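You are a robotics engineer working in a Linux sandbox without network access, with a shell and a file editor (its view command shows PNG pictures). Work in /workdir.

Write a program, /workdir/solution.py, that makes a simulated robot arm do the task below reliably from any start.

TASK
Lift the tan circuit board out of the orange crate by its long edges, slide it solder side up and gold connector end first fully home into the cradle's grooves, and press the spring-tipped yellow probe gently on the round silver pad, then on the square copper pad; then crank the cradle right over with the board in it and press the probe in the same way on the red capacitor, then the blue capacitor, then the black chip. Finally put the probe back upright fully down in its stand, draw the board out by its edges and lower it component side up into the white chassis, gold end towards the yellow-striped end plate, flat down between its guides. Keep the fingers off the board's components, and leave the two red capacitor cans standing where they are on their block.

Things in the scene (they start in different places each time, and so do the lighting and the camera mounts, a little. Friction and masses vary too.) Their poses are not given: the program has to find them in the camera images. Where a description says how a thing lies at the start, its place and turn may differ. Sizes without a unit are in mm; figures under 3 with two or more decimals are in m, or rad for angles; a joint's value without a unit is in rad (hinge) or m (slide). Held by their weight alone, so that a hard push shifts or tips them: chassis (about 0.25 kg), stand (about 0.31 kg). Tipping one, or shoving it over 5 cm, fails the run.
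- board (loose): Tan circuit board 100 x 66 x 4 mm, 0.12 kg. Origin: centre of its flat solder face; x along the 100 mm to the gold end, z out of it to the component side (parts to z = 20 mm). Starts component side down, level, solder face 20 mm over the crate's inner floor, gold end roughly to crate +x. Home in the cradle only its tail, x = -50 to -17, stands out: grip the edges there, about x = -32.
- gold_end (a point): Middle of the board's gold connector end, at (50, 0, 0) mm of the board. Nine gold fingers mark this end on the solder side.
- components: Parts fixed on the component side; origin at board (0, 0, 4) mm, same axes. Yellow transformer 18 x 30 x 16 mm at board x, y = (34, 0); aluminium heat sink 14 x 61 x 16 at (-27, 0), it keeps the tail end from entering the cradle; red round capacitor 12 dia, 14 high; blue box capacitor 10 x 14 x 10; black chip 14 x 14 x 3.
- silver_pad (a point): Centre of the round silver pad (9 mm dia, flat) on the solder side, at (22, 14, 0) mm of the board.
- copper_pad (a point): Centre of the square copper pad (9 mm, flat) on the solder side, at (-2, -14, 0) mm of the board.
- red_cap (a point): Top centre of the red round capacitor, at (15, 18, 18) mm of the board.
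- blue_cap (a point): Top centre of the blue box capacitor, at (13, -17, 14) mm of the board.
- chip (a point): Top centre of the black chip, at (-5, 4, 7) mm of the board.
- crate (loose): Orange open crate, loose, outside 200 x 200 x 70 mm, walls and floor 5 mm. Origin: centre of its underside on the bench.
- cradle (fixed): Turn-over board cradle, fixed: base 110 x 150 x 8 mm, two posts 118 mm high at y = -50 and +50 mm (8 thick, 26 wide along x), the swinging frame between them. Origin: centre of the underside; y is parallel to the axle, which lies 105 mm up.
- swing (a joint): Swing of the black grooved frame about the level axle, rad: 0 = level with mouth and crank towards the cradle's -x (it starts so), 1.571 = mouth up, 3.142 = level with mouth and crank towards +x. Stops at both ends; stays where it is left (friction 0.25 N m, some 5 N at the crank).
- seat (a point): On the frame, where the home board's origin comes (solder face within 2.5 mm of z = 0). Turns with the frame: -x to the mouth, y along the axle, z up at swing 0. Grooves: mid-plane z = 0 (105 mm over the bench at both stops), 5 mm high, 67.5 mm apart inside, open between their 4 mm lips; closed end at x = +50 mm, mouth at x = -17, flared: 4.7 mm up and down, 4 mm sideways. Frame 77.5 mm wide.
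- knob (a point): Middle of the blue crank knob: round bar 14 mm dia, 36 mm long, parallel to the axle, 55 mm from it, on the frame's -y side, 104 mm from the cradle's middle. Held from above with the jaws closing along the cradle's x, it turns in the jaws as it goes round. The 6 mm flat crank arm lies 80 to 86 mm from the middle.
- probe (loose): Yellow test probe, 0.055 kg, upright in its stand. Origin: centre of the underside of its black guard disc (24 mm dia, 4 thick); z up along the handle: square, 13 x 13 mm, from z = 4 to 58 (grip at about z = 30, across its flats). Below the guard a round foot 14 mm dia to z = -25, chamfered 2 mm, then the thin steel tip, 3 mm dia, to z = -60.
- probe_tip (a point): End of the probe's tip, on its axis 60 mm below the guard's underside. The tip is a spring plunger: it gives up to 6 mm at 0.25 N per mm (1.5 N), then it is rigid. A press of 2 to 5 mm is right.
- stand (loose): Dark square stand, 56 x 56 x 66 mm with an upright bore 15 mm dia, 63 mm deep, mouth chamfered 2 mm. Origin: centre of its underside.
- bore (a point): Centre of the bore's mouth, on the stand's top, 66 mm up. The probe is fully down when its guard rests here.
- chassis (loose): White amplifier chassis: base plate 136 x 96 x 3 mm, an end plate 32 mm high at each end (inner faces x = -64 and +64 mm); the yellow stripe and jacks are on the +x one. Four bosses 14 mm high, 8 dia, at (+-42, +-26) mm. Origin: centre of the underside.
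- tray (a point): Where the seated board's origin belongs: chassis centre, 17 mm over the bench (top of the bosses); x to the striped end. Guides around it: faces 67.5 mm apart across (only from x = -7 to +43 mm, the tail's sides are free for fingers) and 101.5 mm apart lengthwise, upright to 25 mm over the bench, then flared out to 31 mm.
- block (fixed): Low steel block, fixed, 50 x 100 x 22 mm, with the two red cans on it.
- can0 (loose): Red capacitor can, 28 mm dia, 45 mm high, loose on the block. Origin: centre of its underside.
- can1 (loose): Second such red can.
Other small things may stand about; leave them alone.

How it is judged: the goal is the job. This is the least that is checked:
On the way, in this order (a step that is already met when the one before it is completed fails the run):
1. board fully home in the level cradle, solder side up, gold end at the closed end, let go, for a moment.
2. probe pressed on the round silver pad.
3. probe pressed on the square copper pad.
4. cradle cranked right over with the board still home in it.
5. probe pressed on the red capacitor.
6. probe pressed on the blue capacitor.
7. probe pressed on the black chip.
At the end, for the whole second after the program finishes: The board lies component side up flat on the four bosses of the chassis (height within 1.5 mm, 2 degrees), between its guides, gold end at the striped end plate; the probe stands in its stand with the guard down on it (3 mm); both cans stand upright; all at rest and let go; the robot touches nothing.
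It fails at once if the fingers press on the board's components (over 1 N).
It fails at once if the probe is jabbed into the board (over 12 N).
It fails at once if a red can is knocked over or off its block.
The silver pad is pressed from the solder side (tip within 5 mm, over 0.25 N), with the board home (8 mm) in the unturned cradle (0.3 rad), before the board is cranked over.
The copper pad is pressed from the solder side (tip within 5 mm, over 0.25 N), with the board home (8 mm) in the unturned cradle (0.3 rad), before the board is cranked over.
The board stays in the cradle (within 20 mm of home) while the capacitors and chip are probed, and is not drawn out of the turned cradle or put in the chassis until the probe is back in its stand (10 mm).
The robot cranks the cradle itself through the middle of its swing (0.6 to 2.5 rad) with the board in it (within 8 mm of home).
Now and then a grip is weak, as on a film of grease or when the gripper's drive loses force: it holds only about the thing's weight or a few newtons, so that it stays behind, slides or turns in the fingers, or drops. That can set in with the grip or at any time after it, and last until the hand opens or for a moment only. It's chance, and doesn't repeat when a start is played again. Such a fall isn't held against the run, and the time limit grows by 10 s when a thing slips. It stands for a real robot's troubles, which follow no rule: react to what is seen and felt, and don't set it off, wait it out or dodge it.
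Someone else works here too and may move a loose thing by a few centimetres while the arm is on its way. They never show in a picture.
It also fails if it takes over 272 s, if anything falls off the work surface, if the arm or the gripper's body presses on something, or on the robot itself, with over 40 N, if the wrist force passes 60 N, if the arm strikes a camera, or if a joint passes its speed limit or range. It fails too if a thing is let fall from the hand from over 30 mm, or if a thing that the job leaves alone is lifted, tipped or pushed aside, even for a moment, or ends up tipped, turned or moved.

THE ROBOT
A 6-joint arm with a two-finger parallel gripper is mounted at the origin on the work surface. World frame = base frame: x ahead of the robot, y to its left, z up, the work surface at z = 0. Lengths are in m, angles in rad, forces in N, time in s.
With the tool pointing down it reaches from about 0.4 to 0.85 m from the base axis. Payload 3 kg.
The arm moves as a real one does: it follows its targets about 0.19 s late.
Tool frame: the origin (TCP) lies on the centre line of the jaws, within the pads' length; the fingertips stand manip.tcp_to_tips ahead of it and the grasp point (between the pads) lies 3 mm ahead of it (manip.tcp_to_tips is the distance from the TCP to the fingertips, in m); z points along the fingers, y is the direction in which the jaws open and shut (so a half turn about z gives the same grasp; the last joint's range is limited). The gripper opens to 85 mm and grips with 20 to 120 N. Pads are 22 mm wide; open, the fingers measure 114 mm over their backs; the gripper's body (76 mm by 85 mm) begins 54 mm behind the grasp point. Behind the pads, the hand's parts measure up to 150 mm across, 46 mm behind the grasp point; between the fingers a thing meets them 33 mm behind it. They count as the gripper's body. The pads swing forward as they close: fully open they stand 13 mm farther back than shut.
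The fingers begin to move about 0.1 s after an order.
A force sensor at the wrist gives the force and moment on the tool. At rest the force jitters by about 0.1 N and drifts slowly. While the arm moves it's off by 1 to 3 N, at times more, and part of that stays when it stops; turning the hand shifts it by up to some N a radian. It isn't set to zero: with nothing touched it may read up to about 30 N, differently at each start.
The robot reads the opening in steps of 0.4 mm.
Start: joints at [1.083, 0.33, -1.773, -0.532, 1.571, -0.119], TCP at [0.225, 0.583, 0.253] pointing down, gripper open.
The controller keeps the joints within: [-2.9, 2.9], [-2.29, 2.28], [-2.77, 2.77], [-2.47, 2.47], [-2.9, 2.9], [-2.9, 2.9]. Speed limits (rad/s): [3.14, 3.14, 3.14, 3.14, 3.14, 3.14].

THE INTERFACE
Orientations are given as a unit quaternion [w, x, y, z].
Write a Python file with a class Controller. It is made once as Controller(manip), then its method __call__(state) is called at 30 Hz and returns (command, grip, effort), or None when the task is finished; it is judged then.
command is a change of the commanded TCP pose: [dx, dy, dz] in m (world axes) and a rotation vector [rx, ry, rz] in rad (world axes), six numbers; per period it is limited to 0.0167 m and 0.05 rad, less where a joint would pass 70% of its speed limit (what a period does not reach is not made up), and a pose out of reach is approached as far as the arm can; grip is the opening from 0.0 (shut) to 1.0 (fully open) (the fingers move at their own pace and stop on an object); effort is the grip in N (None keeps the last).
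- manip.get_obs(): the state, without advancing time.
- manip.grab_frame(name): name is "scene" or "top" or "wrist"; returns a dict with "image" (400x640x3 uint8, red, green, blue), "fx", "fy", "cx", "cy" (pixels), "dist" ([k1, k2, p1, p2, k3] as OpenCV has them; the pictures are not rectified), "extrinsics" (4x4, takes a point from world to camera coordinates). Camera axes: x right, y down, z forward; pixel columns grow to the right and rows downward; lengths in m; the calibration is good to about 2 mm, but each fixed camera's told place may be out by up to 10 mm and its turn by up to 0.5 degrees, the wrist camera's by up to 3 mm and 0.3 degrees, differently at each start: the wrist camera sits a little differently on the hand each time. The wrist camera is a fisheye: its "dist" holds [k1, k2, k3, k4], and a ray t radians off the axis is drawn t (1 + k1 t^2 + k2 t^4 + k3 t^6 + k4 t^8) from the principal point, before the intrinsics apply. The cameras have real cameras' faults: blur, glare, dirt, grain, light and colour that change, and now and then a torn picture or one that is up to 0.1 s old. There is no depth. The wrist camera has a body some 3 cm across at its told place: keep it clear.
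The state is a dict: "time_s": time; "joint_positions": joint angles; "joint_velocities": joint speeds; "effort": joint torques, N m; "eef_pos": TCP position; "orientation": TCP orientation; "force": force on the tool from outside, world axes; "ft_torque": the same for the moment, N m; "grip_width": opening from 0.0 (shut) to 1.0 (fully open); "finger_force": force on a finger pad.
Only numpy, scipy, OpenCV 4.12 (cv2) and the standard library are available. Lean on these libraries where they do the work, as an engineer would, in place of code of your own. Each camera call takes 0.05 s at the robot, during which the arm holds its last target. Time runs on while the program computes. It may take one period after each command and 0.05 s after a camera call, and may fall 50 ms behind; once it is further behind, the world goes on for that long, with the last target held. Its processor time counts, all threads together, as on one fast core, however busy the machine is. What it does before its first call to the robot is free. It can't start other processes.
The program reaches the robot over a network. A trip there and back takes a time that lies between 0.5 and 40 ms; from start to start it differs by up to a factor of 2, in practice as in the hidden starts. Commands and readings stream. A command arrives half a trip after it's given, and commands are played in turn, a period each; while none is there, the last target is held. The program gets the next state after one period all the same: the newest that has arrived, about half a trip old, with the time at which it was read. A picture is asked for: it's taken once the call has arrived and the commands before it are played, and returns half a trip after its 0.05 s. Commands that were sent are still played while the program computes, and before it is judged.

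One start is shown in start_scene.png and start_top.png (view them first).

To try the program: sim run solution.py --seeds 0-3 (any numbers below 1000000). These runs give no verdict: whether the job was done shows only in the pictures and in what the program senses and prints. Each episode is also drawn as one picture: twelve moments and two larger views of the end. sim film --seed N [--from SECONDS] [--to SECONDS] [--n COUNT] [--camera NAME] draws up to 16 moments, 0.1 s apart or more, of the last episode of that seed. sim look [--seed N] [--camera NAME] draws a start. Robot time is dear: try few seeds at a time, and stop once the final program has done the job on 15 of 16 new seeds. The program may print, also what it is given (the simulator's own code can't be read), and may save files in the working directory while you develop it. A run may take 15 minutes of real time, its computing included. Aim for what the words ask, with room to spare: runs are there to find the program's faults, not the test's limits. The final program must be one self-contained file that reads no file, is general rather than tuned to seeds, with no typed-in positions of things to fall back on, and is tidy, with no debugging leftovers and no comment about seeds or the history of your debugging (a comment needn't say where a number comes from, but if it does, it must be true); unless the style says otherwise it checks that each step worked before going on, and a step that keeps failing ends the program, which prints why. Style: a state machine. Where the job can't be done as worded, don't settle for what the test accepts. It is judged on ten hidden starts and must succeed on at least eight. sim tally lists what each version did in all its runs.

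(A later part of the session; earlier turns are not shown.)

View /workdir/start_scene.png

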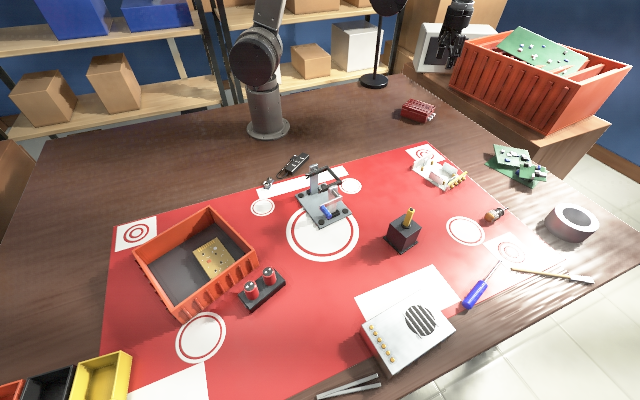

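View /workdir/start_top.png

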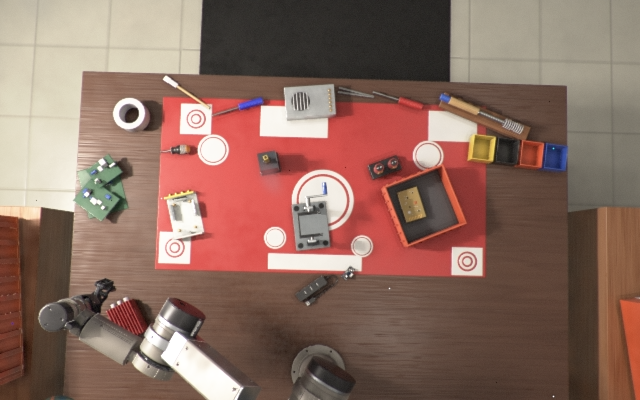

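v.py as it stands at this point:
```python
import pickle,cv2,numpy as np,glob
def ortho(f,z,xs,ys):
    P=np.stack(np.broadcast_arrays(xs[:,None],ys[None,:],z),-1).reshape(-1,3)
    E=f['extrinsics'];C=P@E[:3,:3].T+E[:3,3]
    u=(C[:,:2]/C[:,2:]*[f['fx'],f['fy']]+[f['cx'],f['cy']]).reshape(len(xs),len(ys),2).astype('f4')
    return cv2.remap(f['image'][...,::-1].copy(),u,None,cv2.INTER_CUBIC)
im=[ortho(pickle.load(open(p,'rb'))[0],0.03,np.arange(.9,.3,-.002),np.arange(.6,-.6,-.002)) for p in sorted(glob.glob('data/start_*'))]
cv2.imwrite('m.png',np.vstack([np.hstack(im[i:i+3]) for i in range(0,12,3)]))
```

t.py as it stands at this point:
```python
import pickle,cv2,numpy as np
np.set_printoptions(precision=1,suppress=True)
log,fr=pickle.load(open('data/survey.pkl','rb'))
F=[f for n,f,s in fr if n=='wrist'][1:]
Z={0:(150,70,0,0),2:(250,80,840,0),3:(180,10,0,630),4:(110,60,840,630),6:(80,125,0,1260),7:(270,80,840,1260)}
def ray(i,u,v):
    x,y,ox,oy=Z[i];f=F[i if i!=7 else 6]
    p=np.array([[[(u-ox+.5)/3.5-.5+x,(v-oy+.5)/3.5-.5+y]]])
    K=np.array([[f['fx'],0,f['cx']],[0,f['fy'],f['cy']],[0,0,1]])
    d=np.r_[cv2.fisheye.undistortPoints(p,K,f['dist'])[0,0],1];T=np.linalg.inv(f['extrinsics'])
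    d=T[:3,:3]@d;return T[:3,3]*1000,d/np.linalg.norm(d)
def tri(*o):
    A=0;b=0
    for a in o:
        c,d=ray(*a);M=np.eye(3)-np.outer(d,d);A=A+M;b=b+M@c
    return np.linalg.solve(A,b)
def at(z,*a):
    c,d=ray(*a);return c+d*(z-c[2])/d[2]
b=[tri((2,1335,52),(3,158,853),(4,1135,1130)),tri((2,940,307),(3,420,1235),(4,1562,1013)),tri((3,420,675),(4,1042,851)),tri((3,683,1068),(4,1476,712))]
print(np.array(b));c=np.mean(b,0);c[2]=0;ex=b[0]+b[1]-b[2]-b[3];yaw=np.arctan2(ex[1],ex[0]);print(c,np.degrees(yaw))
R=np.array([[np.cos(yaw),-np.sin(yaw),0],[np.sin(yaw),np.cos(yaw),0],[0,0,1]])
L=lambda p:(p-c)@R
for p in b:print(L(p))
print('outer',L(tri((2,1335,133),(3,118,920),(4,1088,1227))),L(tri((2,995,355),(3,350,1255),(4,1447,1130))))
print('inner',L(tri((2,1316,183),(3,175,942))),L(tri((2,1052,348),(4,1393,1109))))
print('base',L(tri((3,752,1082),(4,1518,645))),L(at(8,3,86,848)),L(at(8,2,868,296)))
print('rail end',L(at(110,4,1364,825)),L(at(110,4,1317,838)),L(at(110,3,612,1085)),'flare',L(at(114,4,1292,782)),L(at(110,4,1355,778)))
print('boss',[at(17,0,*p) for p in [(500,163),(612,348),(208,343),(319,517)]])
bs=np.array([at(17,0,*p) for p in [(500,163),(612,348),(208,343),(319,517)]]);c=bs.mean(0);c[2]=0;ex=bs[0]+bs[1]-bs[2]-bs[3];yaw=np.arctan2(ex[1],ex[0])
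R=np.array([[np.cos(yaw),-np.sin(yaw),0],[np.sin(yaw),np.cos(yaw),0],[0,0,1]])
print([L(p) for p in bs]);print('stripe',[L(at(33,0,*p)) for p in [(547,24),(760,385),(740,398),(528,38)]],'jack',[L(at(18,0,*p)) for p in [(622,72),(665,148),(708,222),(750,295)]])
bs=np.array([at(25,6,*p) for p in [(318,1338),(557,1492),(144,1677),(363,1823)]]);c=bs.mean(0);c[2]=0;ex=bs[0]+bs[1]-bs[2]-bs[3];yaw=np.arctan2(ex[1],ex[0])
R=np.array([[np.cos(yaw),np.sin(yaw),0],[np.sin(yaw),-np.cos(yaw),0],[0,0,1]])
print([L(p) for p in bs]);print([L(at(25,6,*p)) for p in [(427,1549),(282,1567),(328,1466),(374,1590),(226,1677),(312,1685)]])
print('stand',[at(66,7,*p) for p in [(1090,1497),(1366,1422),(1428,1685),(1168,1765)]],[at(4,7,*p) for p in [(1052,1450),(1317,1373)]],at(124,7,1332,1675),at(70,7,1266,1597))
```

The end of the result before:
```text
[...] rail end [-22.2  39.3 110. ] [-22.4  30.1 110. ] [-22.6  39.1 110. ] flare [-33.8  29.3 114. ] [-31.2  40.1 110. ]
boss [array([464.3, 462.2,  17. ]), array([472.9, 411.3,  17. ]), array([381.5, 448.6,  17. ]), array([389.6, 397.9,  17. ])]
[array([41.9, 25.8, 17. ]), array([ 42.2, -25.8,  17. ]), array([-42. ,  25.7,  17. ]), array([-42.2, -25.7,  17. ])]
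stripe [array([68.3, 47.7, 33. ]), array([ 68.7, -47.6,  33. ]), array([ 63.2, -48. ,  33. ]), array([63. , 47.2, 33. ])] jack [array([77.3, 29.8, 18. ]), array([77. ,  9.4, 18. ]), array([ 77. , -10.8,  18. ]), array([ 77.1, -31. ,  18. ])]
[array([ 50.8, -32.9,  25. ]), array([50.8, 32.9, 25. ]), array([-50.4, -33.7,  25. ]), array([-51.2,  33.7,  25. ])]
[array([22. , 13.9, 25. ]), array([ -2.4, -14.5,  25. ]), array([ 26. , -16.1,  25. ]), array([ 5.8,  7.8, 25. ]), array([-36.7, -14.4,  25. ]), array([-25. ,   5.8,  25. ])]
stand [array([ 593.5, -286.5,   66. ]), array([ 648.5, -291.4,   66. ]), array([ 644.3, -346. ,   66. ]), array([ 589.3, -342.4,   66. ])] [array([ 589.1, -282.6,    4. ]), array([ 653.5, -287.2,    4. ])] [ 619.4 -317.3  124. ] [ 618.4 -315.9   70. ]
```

```bash
cd /workdir; mkdir -p src; cat > src/a_vision.py <<'E'
"""Tests a circuit board in a turn-over cradle and fits it into its chassis.

The file has four layers: geometry and part models, vision (a coarse search on
plan views, then edge fitting), arm motion, and the job's state machine.
Units are m, rad, N and s; the part models are written in mm.
"""
from collections import Counter, deque, namedtuple

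import cv2
import numpy as np
from scipy.optimize import least_squares
from scipy.spatial.transform import Rotation

cv2.setNumThreads(1)

MM = 1e-3
DEG = np.pi / 180
PERIOD = 1 / 30


# ---------------------------------------------------------------- geometry

def pose(xyz=(0, 0, 0), rotvec=(0, 0, 0)):
    T = np.eye(4)
    T[:3, :3] = cv2.Rodrigues(np.array(rotvec, float))[0]
    T[:3, 3] = xyz
    return T


def shift(x=0.0, y=0.0, z=0.0):
    return pose((x, y, z))


def turn(x=0.0, y=0.0, z=0.0):
    return pose(rotvec=(x, y, z))


def upright(xyz, yaw):
    return pose(xyz, (0, 0, yaw))


FLIP = turn(x=np.pi)


def downward(xyz, yaw):
    return upright(xyz, yaw) @ FLIP


def inv(T):
    return np.linalg.inv(T)


def apply(T, points):
    return np.asarray(points) @ T[:3, :3].T + T[:3, 3]


def yaw_of(T):
    return np.arctan2(T[1, 0], T[0, 0])


def wrap(angle):
    return (angle + np.pi) % (2 * np.pi) - np.pi


def gap(A, B):
    """World translation and rotation vector that take pose A to pose B."""
    return B[:3, 3] - A[:3, 3], Rotation.from_matrix(B[:3, :3] @ A[:3, :3].T).as_rotvec()


def close_to(A, B, distance, angle):
    move, rotvec = gap(A, B)
    return np.linalg.norm(move) < distance and np.linalg.norm(rotvec) < angle


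norm = np.linalg.norm


# ------------------------------------------------------------- part models

# A cue is a mix of red, green and blue in which a part is brighter than its surroundings.
CUES = {
    "yellow": (0, 1, -1),
    "pale": (0, -1, 1),
    "dark": (-1, 0, 0),
    "white": (0, 0.5, 0.5),
    "grey": (-1, 0.5, 0.5),
    "red": (1, -1, 0),
    "blue": (-0.5, -0.5, 1),
}

# A convex piece of a thing; with no cue it only hides what lies behind it.
Part = namedtuple("Part", "corners cue")
# Parts that the coarse search expects at a height, and the contrast that counts as clear.
Mark = namedtuple("Mark", "parts height contrast")


def box(x, y, z, cue=None):
    return Part(np.array([(a, b, c) for a in x for b in y for c in z]) * MM, cue)


def rod(x, y, z, diameter, cue=None):
    angles = np.linspace(0, 2 * np.pi, 16, endpoint=False)
    r = 0.505 * diameter
    return Part(np.array([(x + r * np.cos(a), y + r * np.sin(a), c) for a in angles for c in z]) * MM, cue)


def placed(T, parts):
    return [Part(apply(T, p.corners), p.cue) for p in parts]


SLAB = box((-50, 50), (-33, 33), (0, 4), "yellow")
SILVER_PAD = rod(22, 14, (-0.1, 0), 9, "pale")
COPPER_PAD = box((-6.5, 2.5), (-18.5, -9.5), (-0.1, 0), "red")
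HEAT_SINK = box((-34, -20), (-30.5, 30.5), (4, 20), "pale")
RED_CAP = rod(15, 18, (4, 18), 12, "red")
BLUE_CAP = box((8, 18), (-24, -10), (4, 14), "blue")
CHIP = box((-12, 2), (-3, 11), (4, 7), "dark")
TRANSFORMER = box((25, 43), (-15, 15), (4, 20))
BOARD = [SLAB, SILVER_PAD, COPPER_PAD, HEAT_SINK, RED_CAP, BLUE_CAP, CHIP, TRANSFORMER]

AXLE_HEIGHT = 105 * MM
CRANK_RADIUS = 55 * MM
KNOB_Y = -104 * MM
SEAT_X = -17 * MM  # from the axle to the home board's origin
RAILS = [box((-22, 37), (s * 29.75, s * 38.75), (-5.5, 5.5), "dark") for s in (-1, 1)]
RAILS.append(box((31, 37), (-38.75, 38.75), (-5.5, 5.5), "dark"))
FLARES = [box((-35, -22), (s * 29, s * 42), (-9, 9)) for s in (-1, 1)]
KNOB = placed(turn(x=np.pi / 2), [rod(-55, 0, (86, 122), 14, "blue")])
CRANK = [box((-62, 8), (-86, -80), (-7, 7)), box((-7, 7), (-80, -39), (-7, 7)), box((-7, 7), (39, 56), (-7, 7))]
FRAME = RAILS + FLARES + KNOB + CRANK
CRADLE_BASE = box((-55, 55), (-75, 75), (0, 8), "grey")
BOLTS = [rod(sx * 39.5, sy * 59.3, (8, 16), 16, "dark") for sx in (-1, 1) for sy in (-1, 1)]
POSTS = [box((-14, 14), (s * 45, s * 55), (8, 118)) for s in (-1, 1)]
POSTS += [box((-21, 21), (s * 42, s * 58), (8, 17)) for s in (-1, 1)]
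CRADLE = BOLTS + POSTS + placed(shift(z=AXLE_HEIGHT), FRAME)

STAND_HEIGHT = 66 * MM
STAND = [box((-28, 28), (-28, 28), (4, 66), "dark"), box((-32, 32), (-32, 32), (0, 4), "dark")]
HANDLE = box((-6.5, 6.5), (-6.5, 6.5), (4, 58), "yellow")
PROBE = [HANDLE, rod(0, 0, (58, 59), 8, "dark"), rod(0, 0, (0, 4), 24, "dark")]

STRIPE = box((63.5, 68.5), (-48, 48), (30, 33), "yellow")
BOSSES = [rod(sx * 42, sy * 26, (3, 17), 8, "yellow") for sx in (-1, 1) for sy in (-1, 1)]
PLATE = box((-68, 68), (-48, 48), (0, 3), "white")
CHASSIS = [STRIPE, PLATE] + BOSSES

CRADLE_MARKS = [Mark([CRADLE_BASE], 0.008, 40), Mark(BOLTS, 0.015, 25),
                Mark(RAILS, 0.110, 25), Mark(KNOB, 0.108, 40)]
STAND_MARKS = [Mark(STAND[:1], 0.050, 50)]
PROBE_MARKS = [Mark([HANDLE], 0.118, 20), Mark([HANDLE], 0.095, 20)]
CHASSIS_MARKS = [Mark([PLATE], 0.010, 50), Mark([STRIPE], 0.030, 35), Mark(BOSSES, 0.015, 15)]


def finger_parts(opening):
    """The fingers and their links, in the tool frame, for an opening in m."""
    half = opening / 2 / MM
    return [part for s in (-1, 1) for part in (
        box((-12, 12.5), (s * (half - 1), s * (half + 16)), (-25, tips_ahead(opening) / MM + 1)),
        box((-20, 21), (0, s * (half + 45)), (-70, -24)))]


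def tips_ahead(opening):
    """How far the fingertips stand ahead of the TCP; the pads swing back as they open."""
    return 22 * MM - 13 * MM * (opening / (85 * MM)) ** 2.3


# ------------------------------------------------------------------ vision

class View:
    """One picture with its calibration, and the parts (in the world) known to block it."""

    def __init__(self, frame, mount=np.eye(4), blockers=()):
        self.image = cv2.GaussianBlur(frame["image"].astype(np.float32), (0, 0), 0.8)
        self.K = np.array([[frame["fx"], 0, frame["cx"]], [0, frame["fy"], frame["cy"]], [0, 0, 1.0]])
        self.dist = np.array(frame["dist"], float)
        self.lens = cv2.fisheye if len(self.dist) == 4 else cv2
        self.extrinsics = mount @ frame["extrinsics"]
        self.cues = {}
        self.blocked = np.zeros(self.image.shape[:2], np.uint8)
        self.block(blockers)

    def block(self, parts):
        for part in parts:
            outline = self.outline(part, self.extrinsics, 25)
            if outline:
                cv2.fillPoly(self.blocked, [np.int32(outline[1].round())], 1)

    def cue(self, name):
        if name not in self.cues:
            self.cues[name] = cv2.transform(self.image, np.array([CUES[name]], np.float32))
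        return self.cues[name]

    def pixels(self, camera_points):
        zero = np.zeros(3)
        points = np.ascontiguousarray(camera_points, float)[None]
        return self.lens.projectPoints(points, zero, zero, self.K, self.dist)[0].reshape(-1, 2)

    def outline(self, part, to_camera, spacing):
        """Points on a part's silhouette: in its own frame, in pixels, and their outward normals.

        Every side's first corner is among them, with a zero normal.
        """
        seen = apply(to_camera, part.corners)
        if seen[:, 2].min() < 0.01:
            return None
        flat = seen[:, :2] / seen[:, 2:]
        start = cv2.convexHull(flat.astype(np.float32), returnPoints=False).ravel()
        end = np.roll(start, -1)
        counts = np.clip(norm(flat[end] - flat[start], axis=1) * self.K[0, 0] // spacing, 1, 60).astype(int)
        side = np.repeat(np.arange(len(start)), counts + 1)
        along = np.concatenate([np.r_[0, (np.arange(n) + 0.5) / n] for n in counts])
        step = (part.corners[end] - part.corners[start])[side]
        points = part.corners[start][side] + along[:, None] * step
        pixels, ahead = np.split(self.pixels(apply(to_camera, np.vstack([points, points + 0.01 * step]))), 2)
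        tangent = (ahead - pixels) / (norm(ahead - pixels, axis=1, keepdims=True) + 1e-9)
        return points, pixels, tangent[:, ::-1] * (1, -1) * (along > 0)[:, None]

    def plan(self, cue, height, corner, cell, size):
        """A cue on the level plane at a height (columns along x, rows along y), and where it is in view."""
        plane = np.array([[cell, 0, corner[0]], [0, cell, corner[1]], [0, 0, height], [0, 0, 1]])
        maps = self.lens.initUndistortRectifyMap(
            self.K, self.dist, inv((self.extrinsics @ plane)[:3]), np.eye(3), size, cv2.CV_32FC1)
        hidden = cv2.remap(self.blocked, *maps, cv2.INTER_NEAREST, borderValue=1)
        return cv2.remap(self.cue(cue), *maps, cv2.INTER_LINEAR), (hidden == 0).astype(np.float32)


def sample(image, pixels, interpolation=cv2.INTER_LINEAR, outside=0):
    grid = np.float32(pixels).reshape(len(pixels), -1, 2)
    values = cv2.remap(image, grid, None, interpolation, borderValue=outside)
    return values.reshape(pixels.shape[:-1])


def search(view, marks, centre, radius, yaws, cell, allowed=None):
    """Best (score, upright pose) at which the marks stand out from their surroundings."""
    rim = max(2, round(7 * MM / cell))
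    half = int(max(norm(p.corners[:, :2], axis=1).max() for m in marks for p in m.parts) / cell) + rim + 1
    n = 2 * (int(radius / cell) + half) + 1
    corner = np.asarray(centre[:2]) - (n // 2) * cell
    plans = [view.plan(m.parts[0].cue, m.height, corner, cell, (n, n)) for m in marks]
    plans = [(values * valid, valid) for values, valid in plans]
    x, y = np.meshgrid(*(c + cell * np.arange(half, n - half) for c in corner))
    barred = 0 if allowed is None else 10 * ~allowed(x, y)
    disc = cv2.getStructuringElement(cv2.MORPH_ELLIPSE, (2 * rim + 1, 2 * rim + 1))

    def mean_under(mask, values, valid):
        total = cv2.matchTemplate(values, mask, cv2.TM_CCORR)
        if valid.min() > 0:
            return total / mask.sum(), 1.0
        area = np.maximum(cv2.matchTemplate(valid, mask, cv2.TM_CCORR), 1e-3)
        return total / np.maximum(area, 1), np.minimum(1, 2 * area / mask.sum())

    best = (-np.inf, None)
    for yaw in yaws:
        score = -barred
        for mark, plan in zip(marks, plans):
            mask = np.zeros((2 * half + 1, 2 * half + 1), np.uint8)
            for part in placed(turn(z=yaw), mark.parts):
                polygon = cv2.convexHull(np.int32((part.corners[:, :2] / cell + half) * 16))
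                cv2.fillConvexPoly(mask, polygon, 1, shift=4)
            inner, inner_seen = mean_under(np.float32(mask), *plan)
            outer, outer_seen = mean_under(np.float32(cv2.dilate(mask, disc) - mask), *plan)
            contrast = (inner - outer) / mark.contrast
            score = score + contrast / (1 + np.abs(contrast)) * inner_seen * outer_seen / len(marks)
        peak = np.unravel_index(np.argmax(score), score.shape)
        if score[peak] > best[0]:
            best = (float(score[peak]), upright((x[peak], y[peak], 0), yaw))
    return best


Edges = namedtuple("Edges", "points pixels normals offsets strengths")
EDGE_STRENGTH = 2.5  # grey levels per pixel


def find_edges(view, parts, T, reach, spacing=5):
    """Looks for the picture's edges within reach (pixels) of the visible silhouettes of the parts."""
    to_camera = view.extrinsics @ T
    facing = np.sign(inv(to_camera)[2, 3])
    parts = sorted(parts, key=lambda p: (facing * p.corners[:, 2]).max())
    outlines = [view.outline(p, to_camera, spacing) for p in parts]
    labels = np.zeros(view.blocked.shape, np.uint8)
    for label, outline in enumerate(outlines, 1):
        if outline:
            cv2.fillPoly(labels, [np.int32(outline[1] * 8)], label, shift=3)
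    labels[view.blocked > 0] = 255
    steps = np.arange(-reach - 2, reach + 3)
    found = [(np.zeros((0, 3)), np.zeros((0, 2)), np.zeros((0, 2)), np.zeros(0), np.zeros(0))]
    for label, (part, outline) in enumerate(zip(parts, outlines), 1):
        if not (part.cue and outline):
            continue
        points, pixels, normals = outline
        behind = [0] + [i for i, p in enumerate(parts[:label - 1], 1) if p.cue != part.cue]
        inside, outside, beyond = (sample(labels, pixels + d * normals, cv2.INTER_NEAREST, 255) for d in (-1.5, 2, 4))
        keep = normals.any(axis=1) & (inside == label) & np.isin(outside, behind) & (beyond != 255)
        if not keep.any():
            continue
        points, pixels, normals = points[keep], pixels[keep], normals[keep]
        line = pixels[:, None] + steps[:, None] * normals[:, None]
        tangent = normals[:, None, ::-1] * (1, -1)
        profile = sum(sample(view.cue(part.cue), line + d * tangent) for d in (-1.5, 0, 1.5)) / 3
        clear = sample(view.blocked, line, cv2.INTER_NEAREST, 1) == 0
        slope = (profile[:, :-2] - profile[:, 2:]) / 2 * (clear[:, :-2] & clear[:, 2:])
        left, middle, right = slope[:, :-2], slope[:, 1:-1], slope[:, 2:]
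        peaks = middle * ((middle >= left) & (middle > right))
        best = np.arange(len(points)), np.argmax(peaks * (1 - 0.5 * (steps[2:-2] / reach) ** 2), axis=1)
        fraction = (left - right)[best] / np.minimum(2 * (left - 2 * middle + right)[best], -1e-6)
        found.append((points, pixels, normals, steps[2:-2][best[1]] + np.clip(fraction, -0.5, 0.5), peaks[best]))
    return Edges(*(np.concatenate(column) for column in zip(*found)))


# The result of a fit: the share of the expected edge points that were found, and their number.
Fit = namedtuple("Fit", "pose share count mount")

# How far a fit may be expected to move a thing, along and about its own axes.
ON_BENCH = (0.02, 0.02, 0, 0, 0, 0.3)
FIXED_MOUNT = (0,) * 6


def fit(views, parts, T, freedom, reaches=(8, 4, 3), mount_freedom=FIXED_MOUNT):
    """Moves a thing (and, if it is free, the camera on its mount) until its edges match the pictures."""
    scales = np.r_[freedom, mount_freedom, 0.7]  # the last: pixels by which blur and glare swell a part
    free = scales > 0
    told = [v.extrinsics for v in views]

    def unpack(x):
        values = np.zeros(13)
        values[free] = x * scales[free]
        return T @ pose(values[:3], values[3:6]), pose(values[6:9], values[9:12]), values[12]

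    def residuals(x, matches):
        thing, mount, swell = unpack(x)
        errors = [np.sum((v.pixels(apply(mount @ E @ thing, points)) - targets) * normals, axis=1) + swell
                  for v, E, points, targets, normals in matches]
        errors = np.concatenate(errors)
        return np.r_[np.sign(errors) * np.sqrt(np.log1p((errors / softness) ** 2)), x]

    x = np.zeros(free.sum())
    share = count = 0
    for reach in (*reaches, None):
        thing, mount, swell = unpack(x)
        for view, E in zip(views, told):
            view.extrinsics = mount @ E
        edges = [find_edges(view, parts, thing, reach or 3) for view in views]
        strong = [e.strengths > EDGE_STRENGTH for e in edges]
        if reach is None:
            count = sum(int(np.sum(s & (np.abs(e.offsets - swell) < 1.5))) for e, s in zip(edges, strong))
            share = count / max(1, sum(map(len, strong)))
        elif sum(s.sum() for s in strong) >= 10:
            matches = [(v, E, e.points[s], (e.pixels + e.offsets[:, None] * e.normals)[s], e.normals[s])
                       for v, E, e, s in zip(views, told, edges, strong) if s.any()]
            softness = reach / 4
            x = least_squares(residuals, x, args=(matches,), method="lm", xtol=1e-3, ftol=1e-3).x
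    return Fit(thing, share, count, mount)


def contrast_of(view, parts, T):
    """How much the parts stand out from their rims at a pose, in grey levels."""
    total = 0.0
    for part in parts:
        _, pixels, normals = view.outline(part, view.extrinsics @ T, 3)
        middle = pixels.mean(axis=0)
        inner, outer = (sample(view.cue(part.cue), middle + k * (pixels - middle)) for k in (0.5, 1.5))
        total += np.median(inner) - np.median(outer)
    return total
E
cat > dv.py <<'E'
import pickle,glob,time,sys
exec(open('src/a_vision.py').read())
np.set_printoptions(precision=2,suppress=True,linewidth=160)
def show(T): return '(%.1f %.1f %.1f yaw %.2f)'%(*(T[:3,3]*1e3),yaw_of(T)/DEG)
def draw(view,frame,parts,T,k=3,crop=True):
    e=find_edges(view,parts,T,3)
    im=cv2.resize(frame['image'][...,::-1],None,fx=k,fy=k,interpolation=cv2.INTER_CUBIC)
    for p,n,o,s in zip(e.pixels,e.normals,e.offsets,e.strengths):
        cv2.circle(im,tuple(np.int32((p+.5)*k)),2,(0,255,0) if s>EDGE_STRENGTH and abs(o)<1.5 else (255,0,255),-1)
    if crop and len(e.pixels):
        c=np.int32((e.pixels.min(0)+e.pixels.max(0))/2*k); im=cv2.getRectSubPix(im,(800,660),tuple(map(float,c)))
    return im
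def tile(ims,n=2,name='m.png'):
    ims=list(ims)
    while len(ims)%n: ims.append(ims[0]*0)
    cv2.imwrite(name,np.vstack([np.hstack(ims[i:i+n]) for i in range(0,len(ims),n)]))
E
cat > t.py <<'E'
exec(open('dv.py').read())
reach=lambda x,y:(np.hypot(x,y)>0.36)&(np.hypot(x,y)<0.85)&(x>0.15)
ims=[]
for p in sorted(glob.glob('data/start_*')):
    f=pickle.load(open(p,'rb'))[0]; v=View(f); t=time.process_time(); im=f['image'][...,::-1].copy(); out=[]
    for marks,yaws,parts in [(CRADLE_MARKS,np.arange(0,360,10),CRADLE),([Mark([SLAB],0.025,40)],np.arange(0,180,12),[SLAB]),(STAND_MARKS+PROBE_MARKS,np.arange(0,90,15),STAND),(CHASSIS_MARKS,np.arange(0,360,10),CHASSIS)]:
        s,T=search(v,marks,(0.5,0),0.65,yaws*DEG,0.004,reach); out.append('%.2f %s'%(s,show(T)))
        for q in parts:
            o=v.outline(q,v.extrinsics@T@shift(z=0.022*(parts[0] is SLAB)),20); cv2.polylines(im,[np.int32(o[1])],True,(0,255,0))
    print(out,time.process_time()-t); ims.append(im[70:330,100:560])
tile(ims,3)
log,fr=pickle.load(open('data/survey.pkl','rb'))
def W(i):
    n,f,s=fr[3+i];q=s['orientation'];H=pose(s['eef_pos'],Rotation.from_quat([*q[1:],q[0]]).as_rotvec())
    return View(f,blockers=placed(H,finger_parts(s['grip_width']*.085))),f
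vs=[W(i) for i in (2,3,4)]
t=time.process_time()
s,T=search(vs[0][0],CRADLE_MARKS,(0.59,-0.03),0.04,np.arange(85,115,3)*DEG,0.002);print(s,show(T),time.process_time()-t)
for v,f in vs: r=fit([v],CRADLE,T,ON_BENCH);print(show(r.pose),r.share,r.count,time.process_time()-t)
r=fit([v for v,f in vs],CRADLE,T,ON_BENCH,mount_freedom=(.002,)*3+(.003,)*3);print(show(r.pose),r.share,r.count,gap(np.eye(4),r.mount)[0]*1e3,gap(np.eye(4),r.mount)[1]/DEG,time.process_time()-t)
ims=[draw(v,f,CRADLE,r.pose) for v,f in vs]
v,f=W(0);s,T=search(v,CHASSIS_MARKS,(0.42,0.42),0.05,np.arange(-20,20,4)*DEG,0.002);r=fit([v],CHASSIS,T,ON_BENCH);print(s,show(T),show(r.pose),r[1:3]);ims.append(draw(v,f,CHASSIS,r.pose))
v,f=W(6);s,T=search(v,STAND_MARKS+PROBE_MARKS,(0.62,-0.32),0.05,np.arange(0,90,8)*DEG,0.002);P=STAND+placed(shift(z=.066),PROBE);r=fit([v],P,T,ON_BENCH);print(s,show(T),show(r.pose),r[1:3]);ims.append(draw(v,f,P,r.pose))
s,T=search(v,[Mark([SLAB],0.025,40)],(0.45,-0.3),0.05,np.arange(0,180,6)*DEG,0.002);T=T@shift(z=.025)@FLIP;r=fit([v],BOARD,T,ON_BENCH);print(s,show(T),show(r.pose),r[1:3],[contrast_of(v,[SILVER_PAD,COPPER_PAD],r.pose@turn(z=a)) for a in (0,np.pi)]);ims.append(draw(v,f,BOARD,r.pose))
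tile(ims,2,'m2.png')
E
python3 t.py
```

View /workdir/m.png

View /workdir/m2.png

```text
['0.54 (456.0 96.0 0.0 yaw 90.00)', '0.47 (548.0 368.0 0.0 yaw 0.00)', '0.54 (624.0 -252.0 0.0 yaw 30.00)', '0.41 (560.0 -412.0 0.0 yaw -10.00)'] 5.20874656
['0.52 (560.0 88.0 0.0 yaw 80.00)', '0.50 (544.0 360.0 0.0 yaw 120.00)', '0.50 (680.0 196.0 0.0 yaw 75.00)', '0.42 (416.0 -344.0 0.0 yaw -10.00)'] 4.71130497
['0.56 (604.0 -16.0 0.0 yaw 100.00)', '0.47 (452.0 -292.0 0.0 yaw 36.00)', '0.58 (620.0 -308.0 0.0 yaw 30.00)', '0.46 (436.0 432.0 0.0 yaw 10.00)'] 4.303138077
['0.56 (604.0 4.0 0.0 yaw 90.00)', '0.42 (484.0 -212.0 0.0 yaw 0.00)', '0.50 (656.0 212.0 0.0 yaw 30.00)', '0.48 (516.0 320.0 0.0 yaw -20.00)'] 5.130403977
['0.53 (456.0 0.0 0.0 yaw 90.00)', '0.45 (440.0 -284.0 0.0 yaw 84.00)', '0.51 (580.0 232.0 0.0 yaw 30.00)', '0.44 (396.0 248.0 0.0 yaw -10.00)'] 5.898519706999998
['0.51 (552.0 -112.0 0.0 yaw 90.00)', '0.49 (492.0 300.0 0.0 yaw 12.00)', '0.49 (580.0 -260.0 0.0 yaw 30.00)', '0.47 (556.0 -384.0 0.0 yaw -20.00)'] 6.256558366000004
['0.52 (544.0 60.0 0.0 yaw 70.00)', '0.42 (404.0 -220.0 0.0 yaw 24.00)', '0.52 (588.0 240.0 0.0 yaw 60.00)', '0.46 (580.0 400.0 0.0 yaw -10.00)'] 6.551699941999999
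['0.58 (460.0 100.0 0.0 yaw 80.00)', '0.53 (400.0 432.0 0.0 yaw 168.00)', '0.55 (680.0 -204.0 0.0 yaw 75.00)', '0.47 (564.0 -264.0 0.0 yaw 10.00)'] 6.088638715000002
['0.54 (504.0 72.0 0.0 yaw 80.00)', '0.45 (532.0 -176.0 0.0 yaw 168.00)', '0.47 (492.0 272.0 0.0 yaw 45.00)', '0.41 (432.0 324.0 0.0 yaw -10.00)'] 6.136456719000002
['0.54 (464.0 108.0 0.0 yaw 70.00)', '0.50 (464.0 380.0 0.0 yaw 120.00)', '0.56 (624.0 172.0 0.0 yaw 60.00)', '0.51 (516.0 -380.0 0.0 yaw 20.00)'] 6.201603456000001
['0.57 (548.0 24.0 0.0 yaw 90.00)', '0.48 (488.0 -364.0 0.0 yaw 132.00)', '0.55 (660.0 148.0 0.0 yaw 60.00)', '0.48 (492.0 220.0 0.0 yaw 10.00)'] 5.526092523000003
['0.52 (568.0 -60.0 0.0 yaw 100.00)', '0.46 (336.0 -388.0 0.0 yaw 96.00)', '0.51 (600.0 140.0 0.0 yaw 75.00)', '0.41 (348.0 260.0 0.0 yaw -10.00)'] 4.664011632999994
0.574465274810791 (600.0 -22.0 0.0 yaw 103.00) 1.695555694999996
(601.2 -23.7 0.0 yaw 102.75) 0.7516339869281046 115 1.7639215899999954
(599.6 -21.6 0.0 yaw 102.42) 0.8248175182481752 113 1.82813265099999
(600.5 -20.2 0.0 yaw 102.56) 0.8011695906432749 137 1.887070430999998
(600.7 -21.5 0.0 yaw 102.57) 0.775377969762419 359 [ 0.95  2.27 -1.1 ] [ 0.18 -0.06 -0.03] 2.0727139889999933
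0.4768565893173218 (428.0 430.0 0.0 yaw 8.00) (427.7 429.8 0.0 yaw 9.38) (0.6403940886699507, 130)
0.5596106052398682 (616.0 -308.0 0.0 yaw 0.00) (618.6 -311.6 0.0 yaw -3.64) (0.43478260869565216, 50)
0.45229068398475647 (446.0 -298.0 25.0 yaw 36.00) (445.3 -298.2 25.0 yaw 35.23) (0.978021978021978, 89) [np.float32(58.37178), np.float32(1.4775598)]
```

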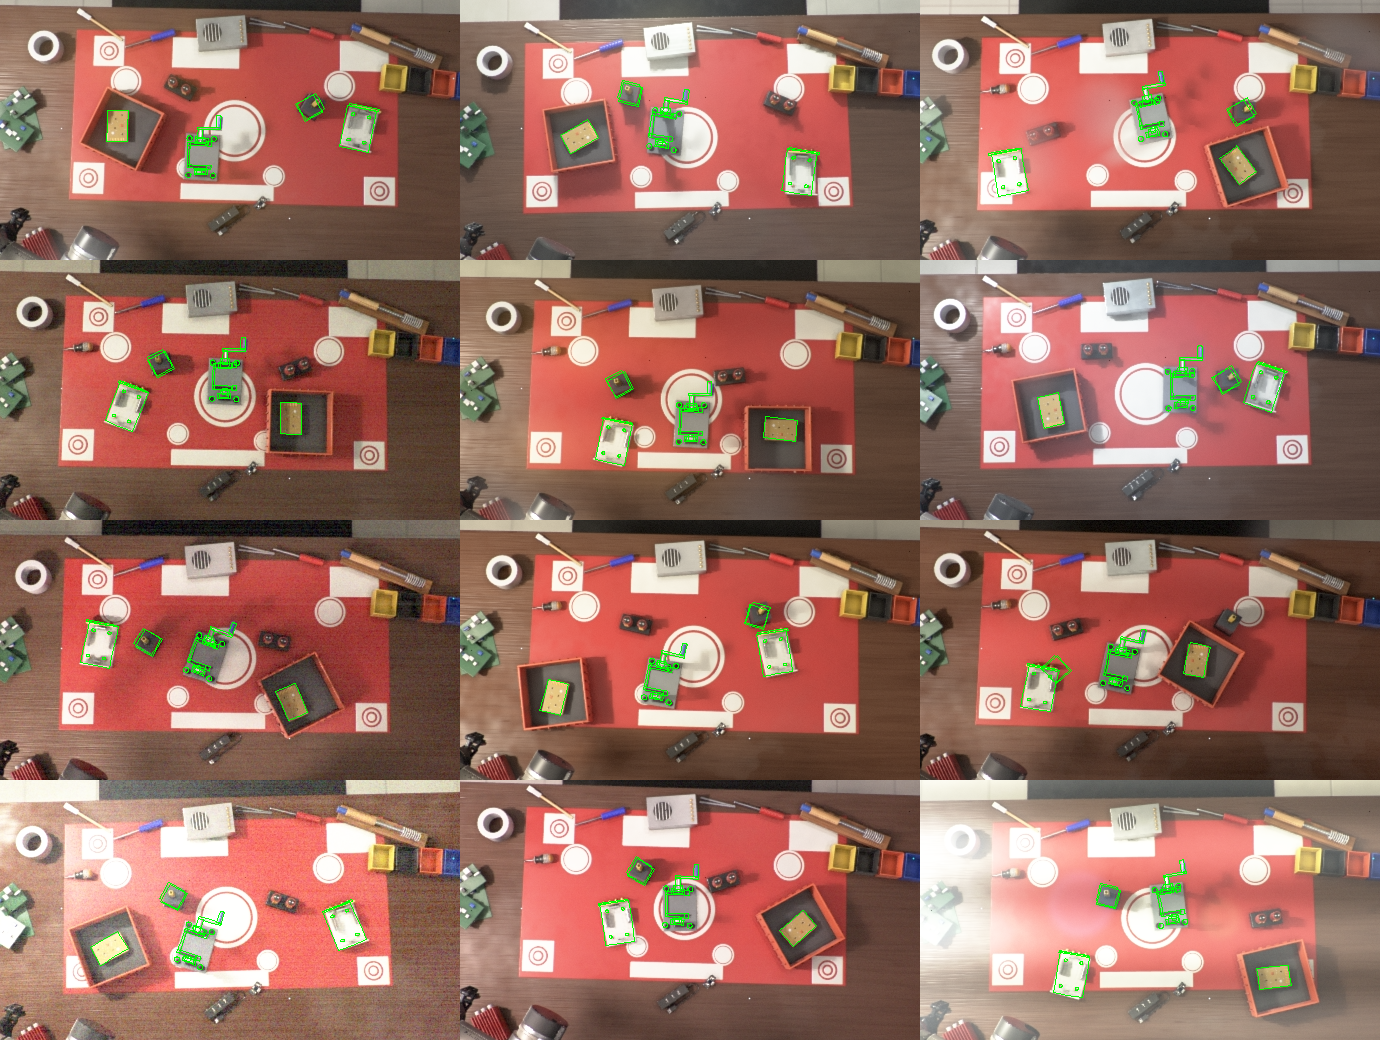

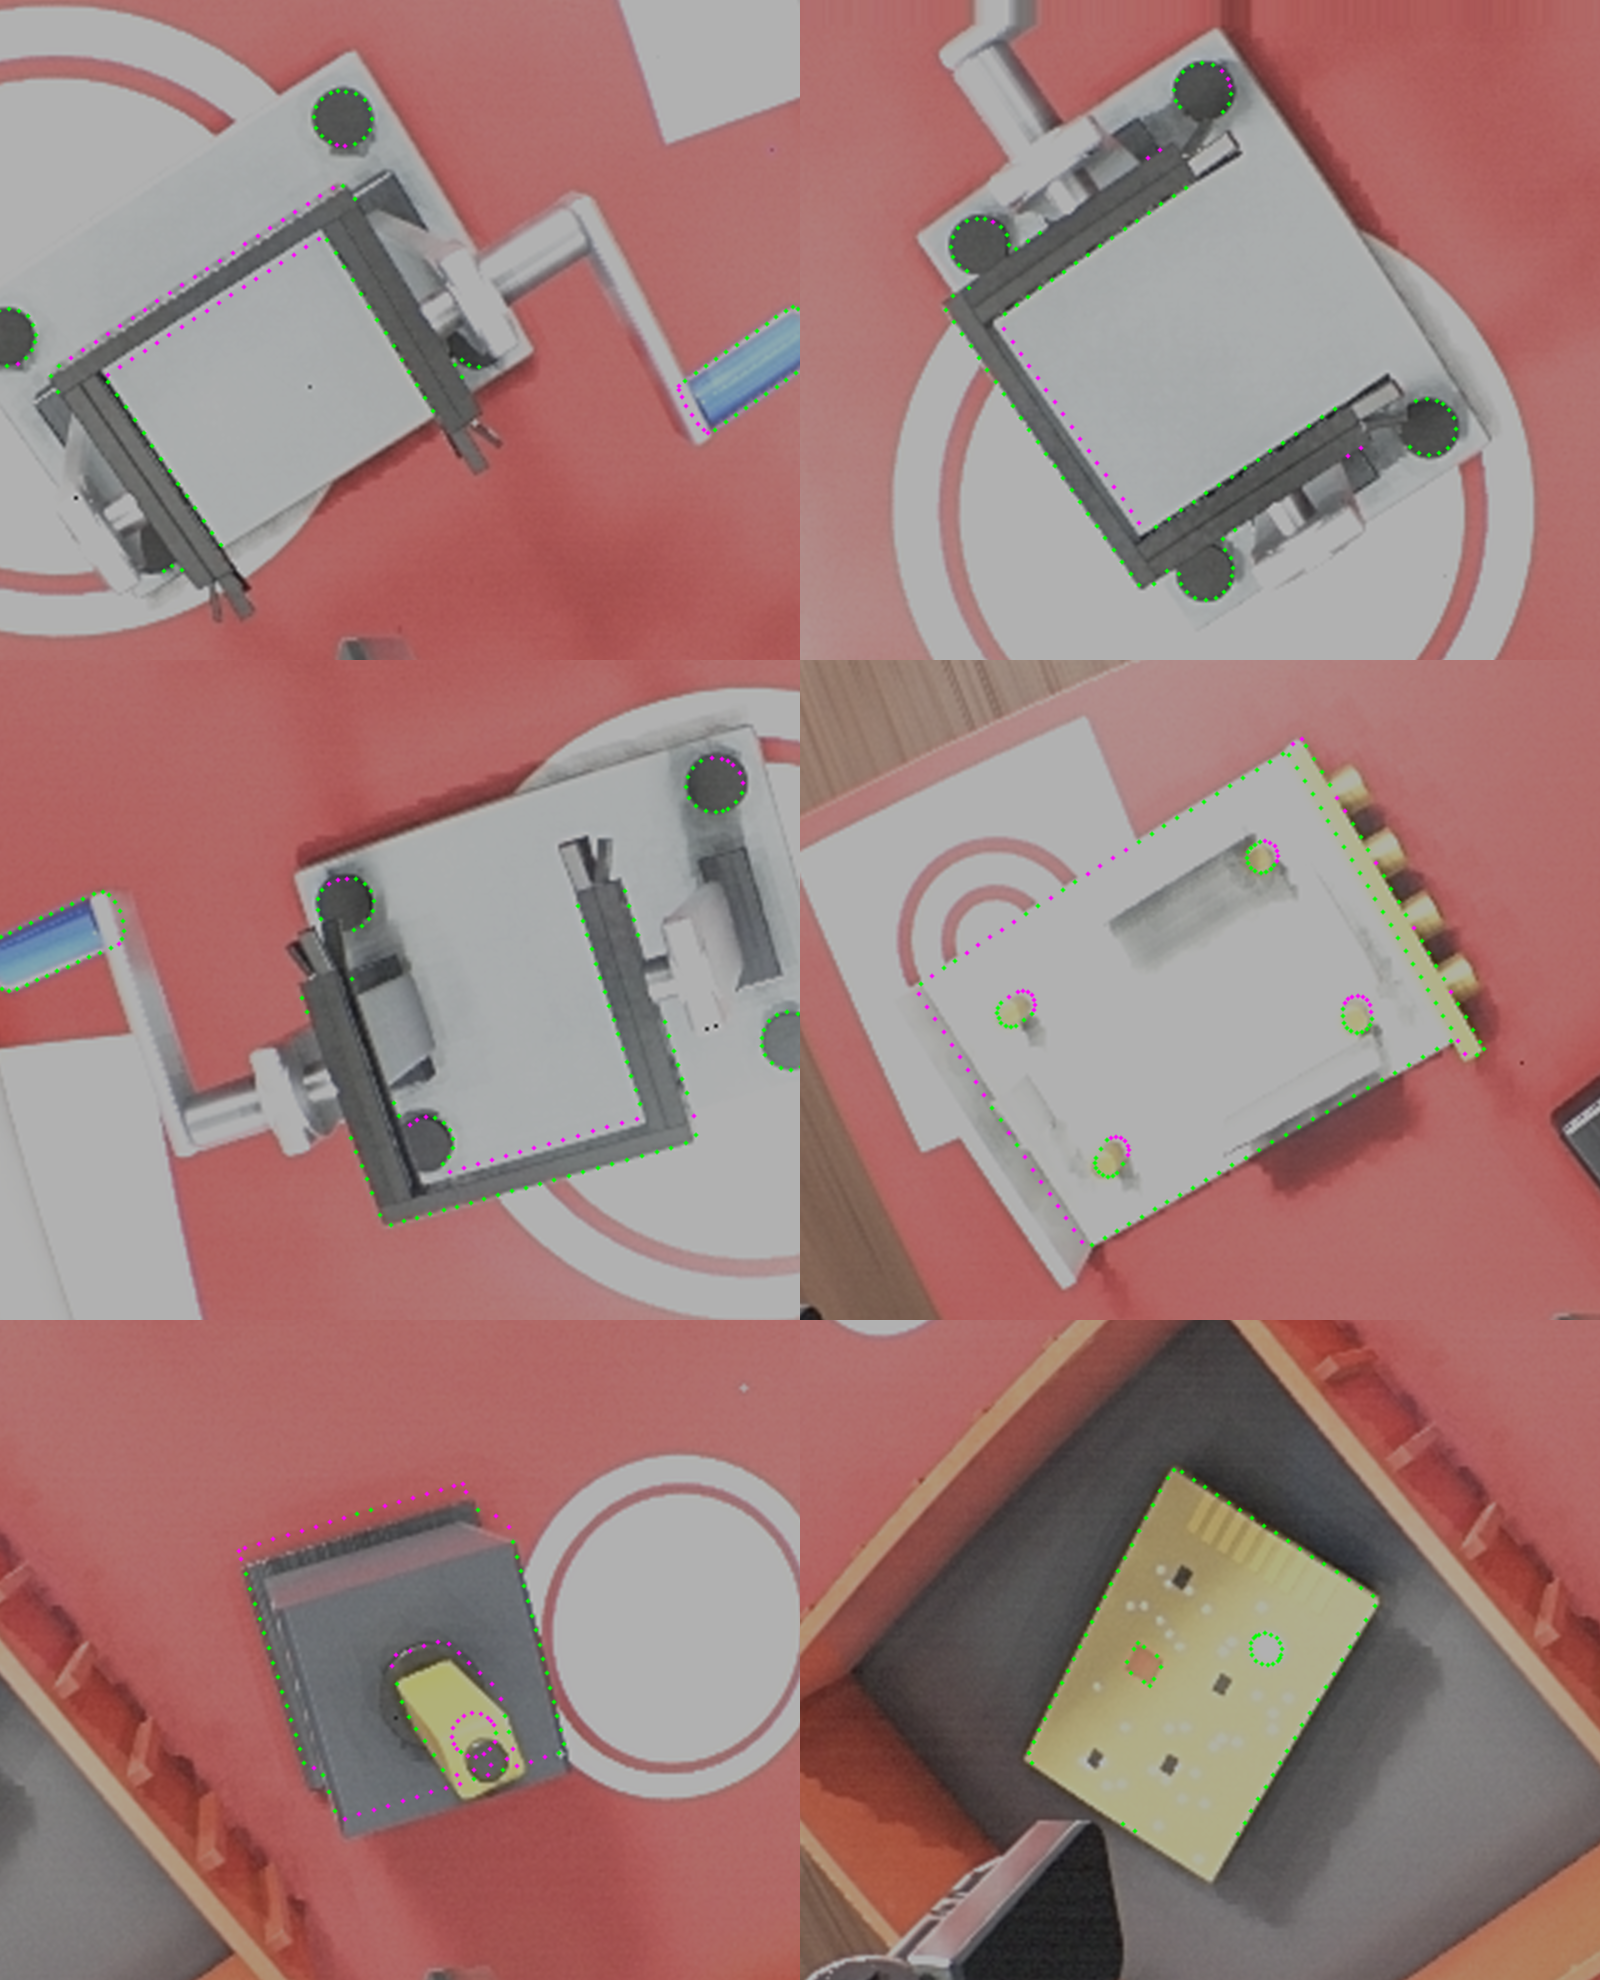

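```bash
cd /workdir; python3 - <<'E'
s=open('src/a_vision.py').read()
a=s.index('def search(');b=s.index('Edges = namedtuple')
s=s[:a]+'''def rim_pairs(parts, rim):
    """Pairs of plan points just inside and just outside the outline of the parts."""
    hulls = [cv2.convexHull(np.float32(p.corners[:, :2] / MM)) for p in parts]
    pairs = []
    for hull in hulls:
        corners = hull[:, 0].astype(float)
        sides = np.roll(corners, -1, axis=0) - corners
        lengths = norm(sides, axis=1)
        ends = np.cumsum(lengths)
        depth = min(rim / MM, min(cv2.minAreaRect(hull)[1]) / 2)
        count = int(np.clip(ends[-1] / 8, 6, 24))
        for s in (np.arange(count) + 0.5) / count * ends[-1]:
            i = np.searchsorted(ends, s)
            point = corners[i] + sides[i] * (1 - (ends[i] - s) / lengths[i])
            normal = np.array([sides[i, 1], -sides[i, 0]]) / lengths[i]
            outer = point + normal * rim / MM
            if all(cv2.pointPolygonTest(h, tuple(outer), False) < 0 for h in hulls):
                pairs.append((point - normal * depth, outer))
    return np.array(pairs) * MM


def search(view, marks, centre, span, yaws, cell, allowed=None):
    """Best (score, upright pose) within span of the centre; a score of 1 means every mark is clear."""
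    pairs = [rim_pairs(mark.parts, 1.6 * cell) for mark in marks]
    margin = int(max(norm(p, axis=2).max() for p in pairs) / cell) + 2
    nx, ny = 2 * (np.broadcast_to(span, 2) / cell).astype(int) + 1
    first = np.asarray(centre[:2]) - np.array([nx // 2, ny // 2]) * cell
    size = (int(nx + 2 * margin), int(ny + 2 * margin))
    plans = [view.plan(m.parts[0].cue, m.height, first - margin * cell, cell, size) / m.contrast for m in marks]
    x, y = np.meshgrid(first[0] + cell * np.arange(nx), first[1] + cell * np.arange(ny))
    barred = np.zeros(x.shape, np.float32) if allowed is None else np.float32(~allowed(x, y))
    best = (-np.inf, None)
    for yaw in yaws:
        score = np.zeros_like(barred)
        for plan, points in zip(plans, pairs):
            total = np.zeros_like(score)
            for (i, j), (k, m) in np.round(points @ turn(z=yaw)[:2, :2].T / cell).astype(int) + margin:
                step = plan[j:j + ny, i:i + nx] - plan[m:m + ny, k:k + nx]
                cv2.patchNaNs(step, 0)
                total += step.clip(-1, 1, out=step)
            score += np.sqrt(np.maximum(total / len(points), 0))
        score = (score / len(marks)) ** 2 - barred
        peak = np.unravel_index(np.argmax(score), score.shape)
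        if score[peak] > best[0]:
            best = (float(score[peak]), upright((x[peak], y[peak], 0), yaw))
    return best


'''+s[b:]
s=s.replace('''(columns along x, rows along y), and where it is in view."""''','''(columns along x, rows along y); NaN where it is out of view."""''')
s=s.replace('''        return cv2.remap(self.cue(cue), *maps, cv2.INTER_LINEAR), (hidden == 0).astype(np.float32)''','''        return np.where(hidden, np.float32("nan"), cv2.remap(self.cue(cue), *maps, cv2.INTER_LINEAR))''')
s=s.replace("box((31, 37), (-38.75","box((33, 37.5), (-38.75").replace("RAILS = [box((-22, 37),","RAILS = [box((-22, 37.5),")
s=s.replace('''STAND_MARKS = [Mark(STAND[:1], 0.050, 50)]
PROBE_MARKS = [Mark([HANDLE], 0.118, 20), Mark([HANDLE], 0.095, 20)]''','''STAND_MARKS = [Mark(STAND[:1], 0.066, 50), Mark(STAND[1:], 0.002, 50)]
PROBE_MARKS = [Mark([HANDLE], 0.124, 35), Mark([HANDLE], 0.072, 35)]''')
open('src/a_vision.py','w').write(s)
E
sed -i 's/(0.5,0),0.65,/(0.53,0),(0.32,0.6),/' t.py; python3 t.py
```

```text
['0.87 (458.0 96.0 0.0 yaw 90.00)', '0.89 (550.0 368.0 0.0 yaw 0.00)', '0.73 (626.0 -256.0 0.0 yaw 60.00)', '0.67 (562.0 -412.0 0.0 yaw -10.00)'] 1.4997761749999998
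['0.72 (558.0 88.0 0.0 yaw 80.00)', '1.00 (542.0 360.0 0.0 yaw 120.00)', '0.64 (682.0 196.0 0.0 yaw 60.00)', '0.68 (414.0 -344.0 0.0 yaw 0.00)'] 1.355950698
['0.80 (606.0 -20.0 0.0 yaw 100.00)', '0.92 (450.0 -292.0 0.0 yaw 36.00)', '0.69 (622.0 -312.0 0.0 yaw 75.00)', '0.83 (434.0 436.0 0.0 yaw 10.00)'] 1.1445246460000007
['0.81 (602.0 4.0 0.0 yaw 90.00)', '0.77 (486.0 -208.0 0.0 yaw 0.00)', '0.67 (658.0 212.0 0.0 yaw 30.00)', '0.78 (518.0 320.0 0.0 yaw -20.00)'] 0.9715061919999997
['0.85 (454.0 -4.0 0.0 yaw 90.00)', '0.87 (438.0 -284.0 0.0 yaw 84.00)', '0.69 (582.0 232.0 0.0 yaw 45.00)', '0.70 (394.0 248.0 0.0 yaw -10.00)'] 1.0563244999999997
['0.85 (554.0 -112.0 0.0 yaw 90.00)', '0.96 (490.0 300.0 0.0 yaw 12.00)', '0.60 (586.0 -264.0 0.0 yaw 0.00)', '0.85 (554.0 -384.0 0.0 yaw -20.00)'] 1.3389501670000001
['0.79 (546.0 56.0 0.0 yaw 70.00)', '0.83 (402.0 -220.0 0.0 yaw 24.00)', '0.79 (586.0 240.0 0.0 yaw 60.00)', '0.82 (578.0 400.0 0.0 yaw -10.00)'] 1.102683686999999
['0.84 (458.0 100.0 0.0 yaw 80.00)', '0.99 (402.0 428.0 0.0 yaw 168.00)', '0.70 (686.0 -204.0 0.0 yaw 0.00)', '0.76 (566.0 -268.0 0.0 yaw 10.00)'] 1.3513333670000005
['0.87 (502.0 72.0 0.0 yaw 80.00)', '0.85 (534.0 -176.0 0.0 yaw 0.00)', '0.61 (658.0 -272.0 0.0 yaw 60.00)', '0.67 (434.0 324.0 0.0 yaw -10.00)'] 1.2137320789999997
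['0.79 (462.0 108.0 0.0 yaw 70.00)', '0.98 (462.0 380.0 0.0 yaw 120.00)', '0.73 (622.0 172.0 0.0 yaw 60.00)', '0.87 (518.0 -380.0 0.0 yaw 20.00)'] 1.0532065100000008
['0.83 (546.0 20.0 0.0 yaw 90.00)', '0.96 (486.0 -360.0 0.0 yaw 132.00)', '0.81 (662.0 148.0 0.0 yaw 60.00)', '0.79 (494.0 220.0 0.0 yaw 10.00)'] 1.034020665
['0.77 (570.0 -56.0 0.0 yaw 100.00)', '0.86 (338.0 -384.0 0.0 yaw 96.00)', '0.71 (602.0 140.0 0.0 yaw 60.00)', '0.72 (350.0 260.0 0.0 yaw -10.00)'] 1.182473945
0.7141413688659668 (600.0 -24.0 0.0 yaw 103.00) 0.07613063400000186
(601.2 -23.5 0.0 yaw 102.68) 0.7532467532467533 116 0.18876855100000256
(599.7 -22.0 0.0 yaw 102.37) 0.9642857142857143 135 0.29979079299999967
(600.6 -20.5 0.0 yaw 102.68) 0.8932584269662921 159 0.41672899100000294
(600.9 -21.9 0.0 yaw 102.66) 0.8734177215189873 414 [ 1.09  1.89 -0.56] [ 0.12 -0.09 -0.04] 0.6608371530000028
0.7435294985771179 (428.0 430.0 0.0 yaw 8.00) (427.7 429.8 0.0 yaw 9.38) (0.6403940886699507, 130)
0.6696960926055908 (620.0 -316.0 0.0 yaw 88.00) (618.9 -316.8 0.0 yaw 86.19) (0.8018018018018018, 89)
0.7044553756713867 (446.0 -298.0 25.0 yaw 36.00) (445.3 -298.2 25.0 yaw 35.23) (0.978021978021978, 89) [np.float32(58.37178), np.float32(1.4775598)]
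```

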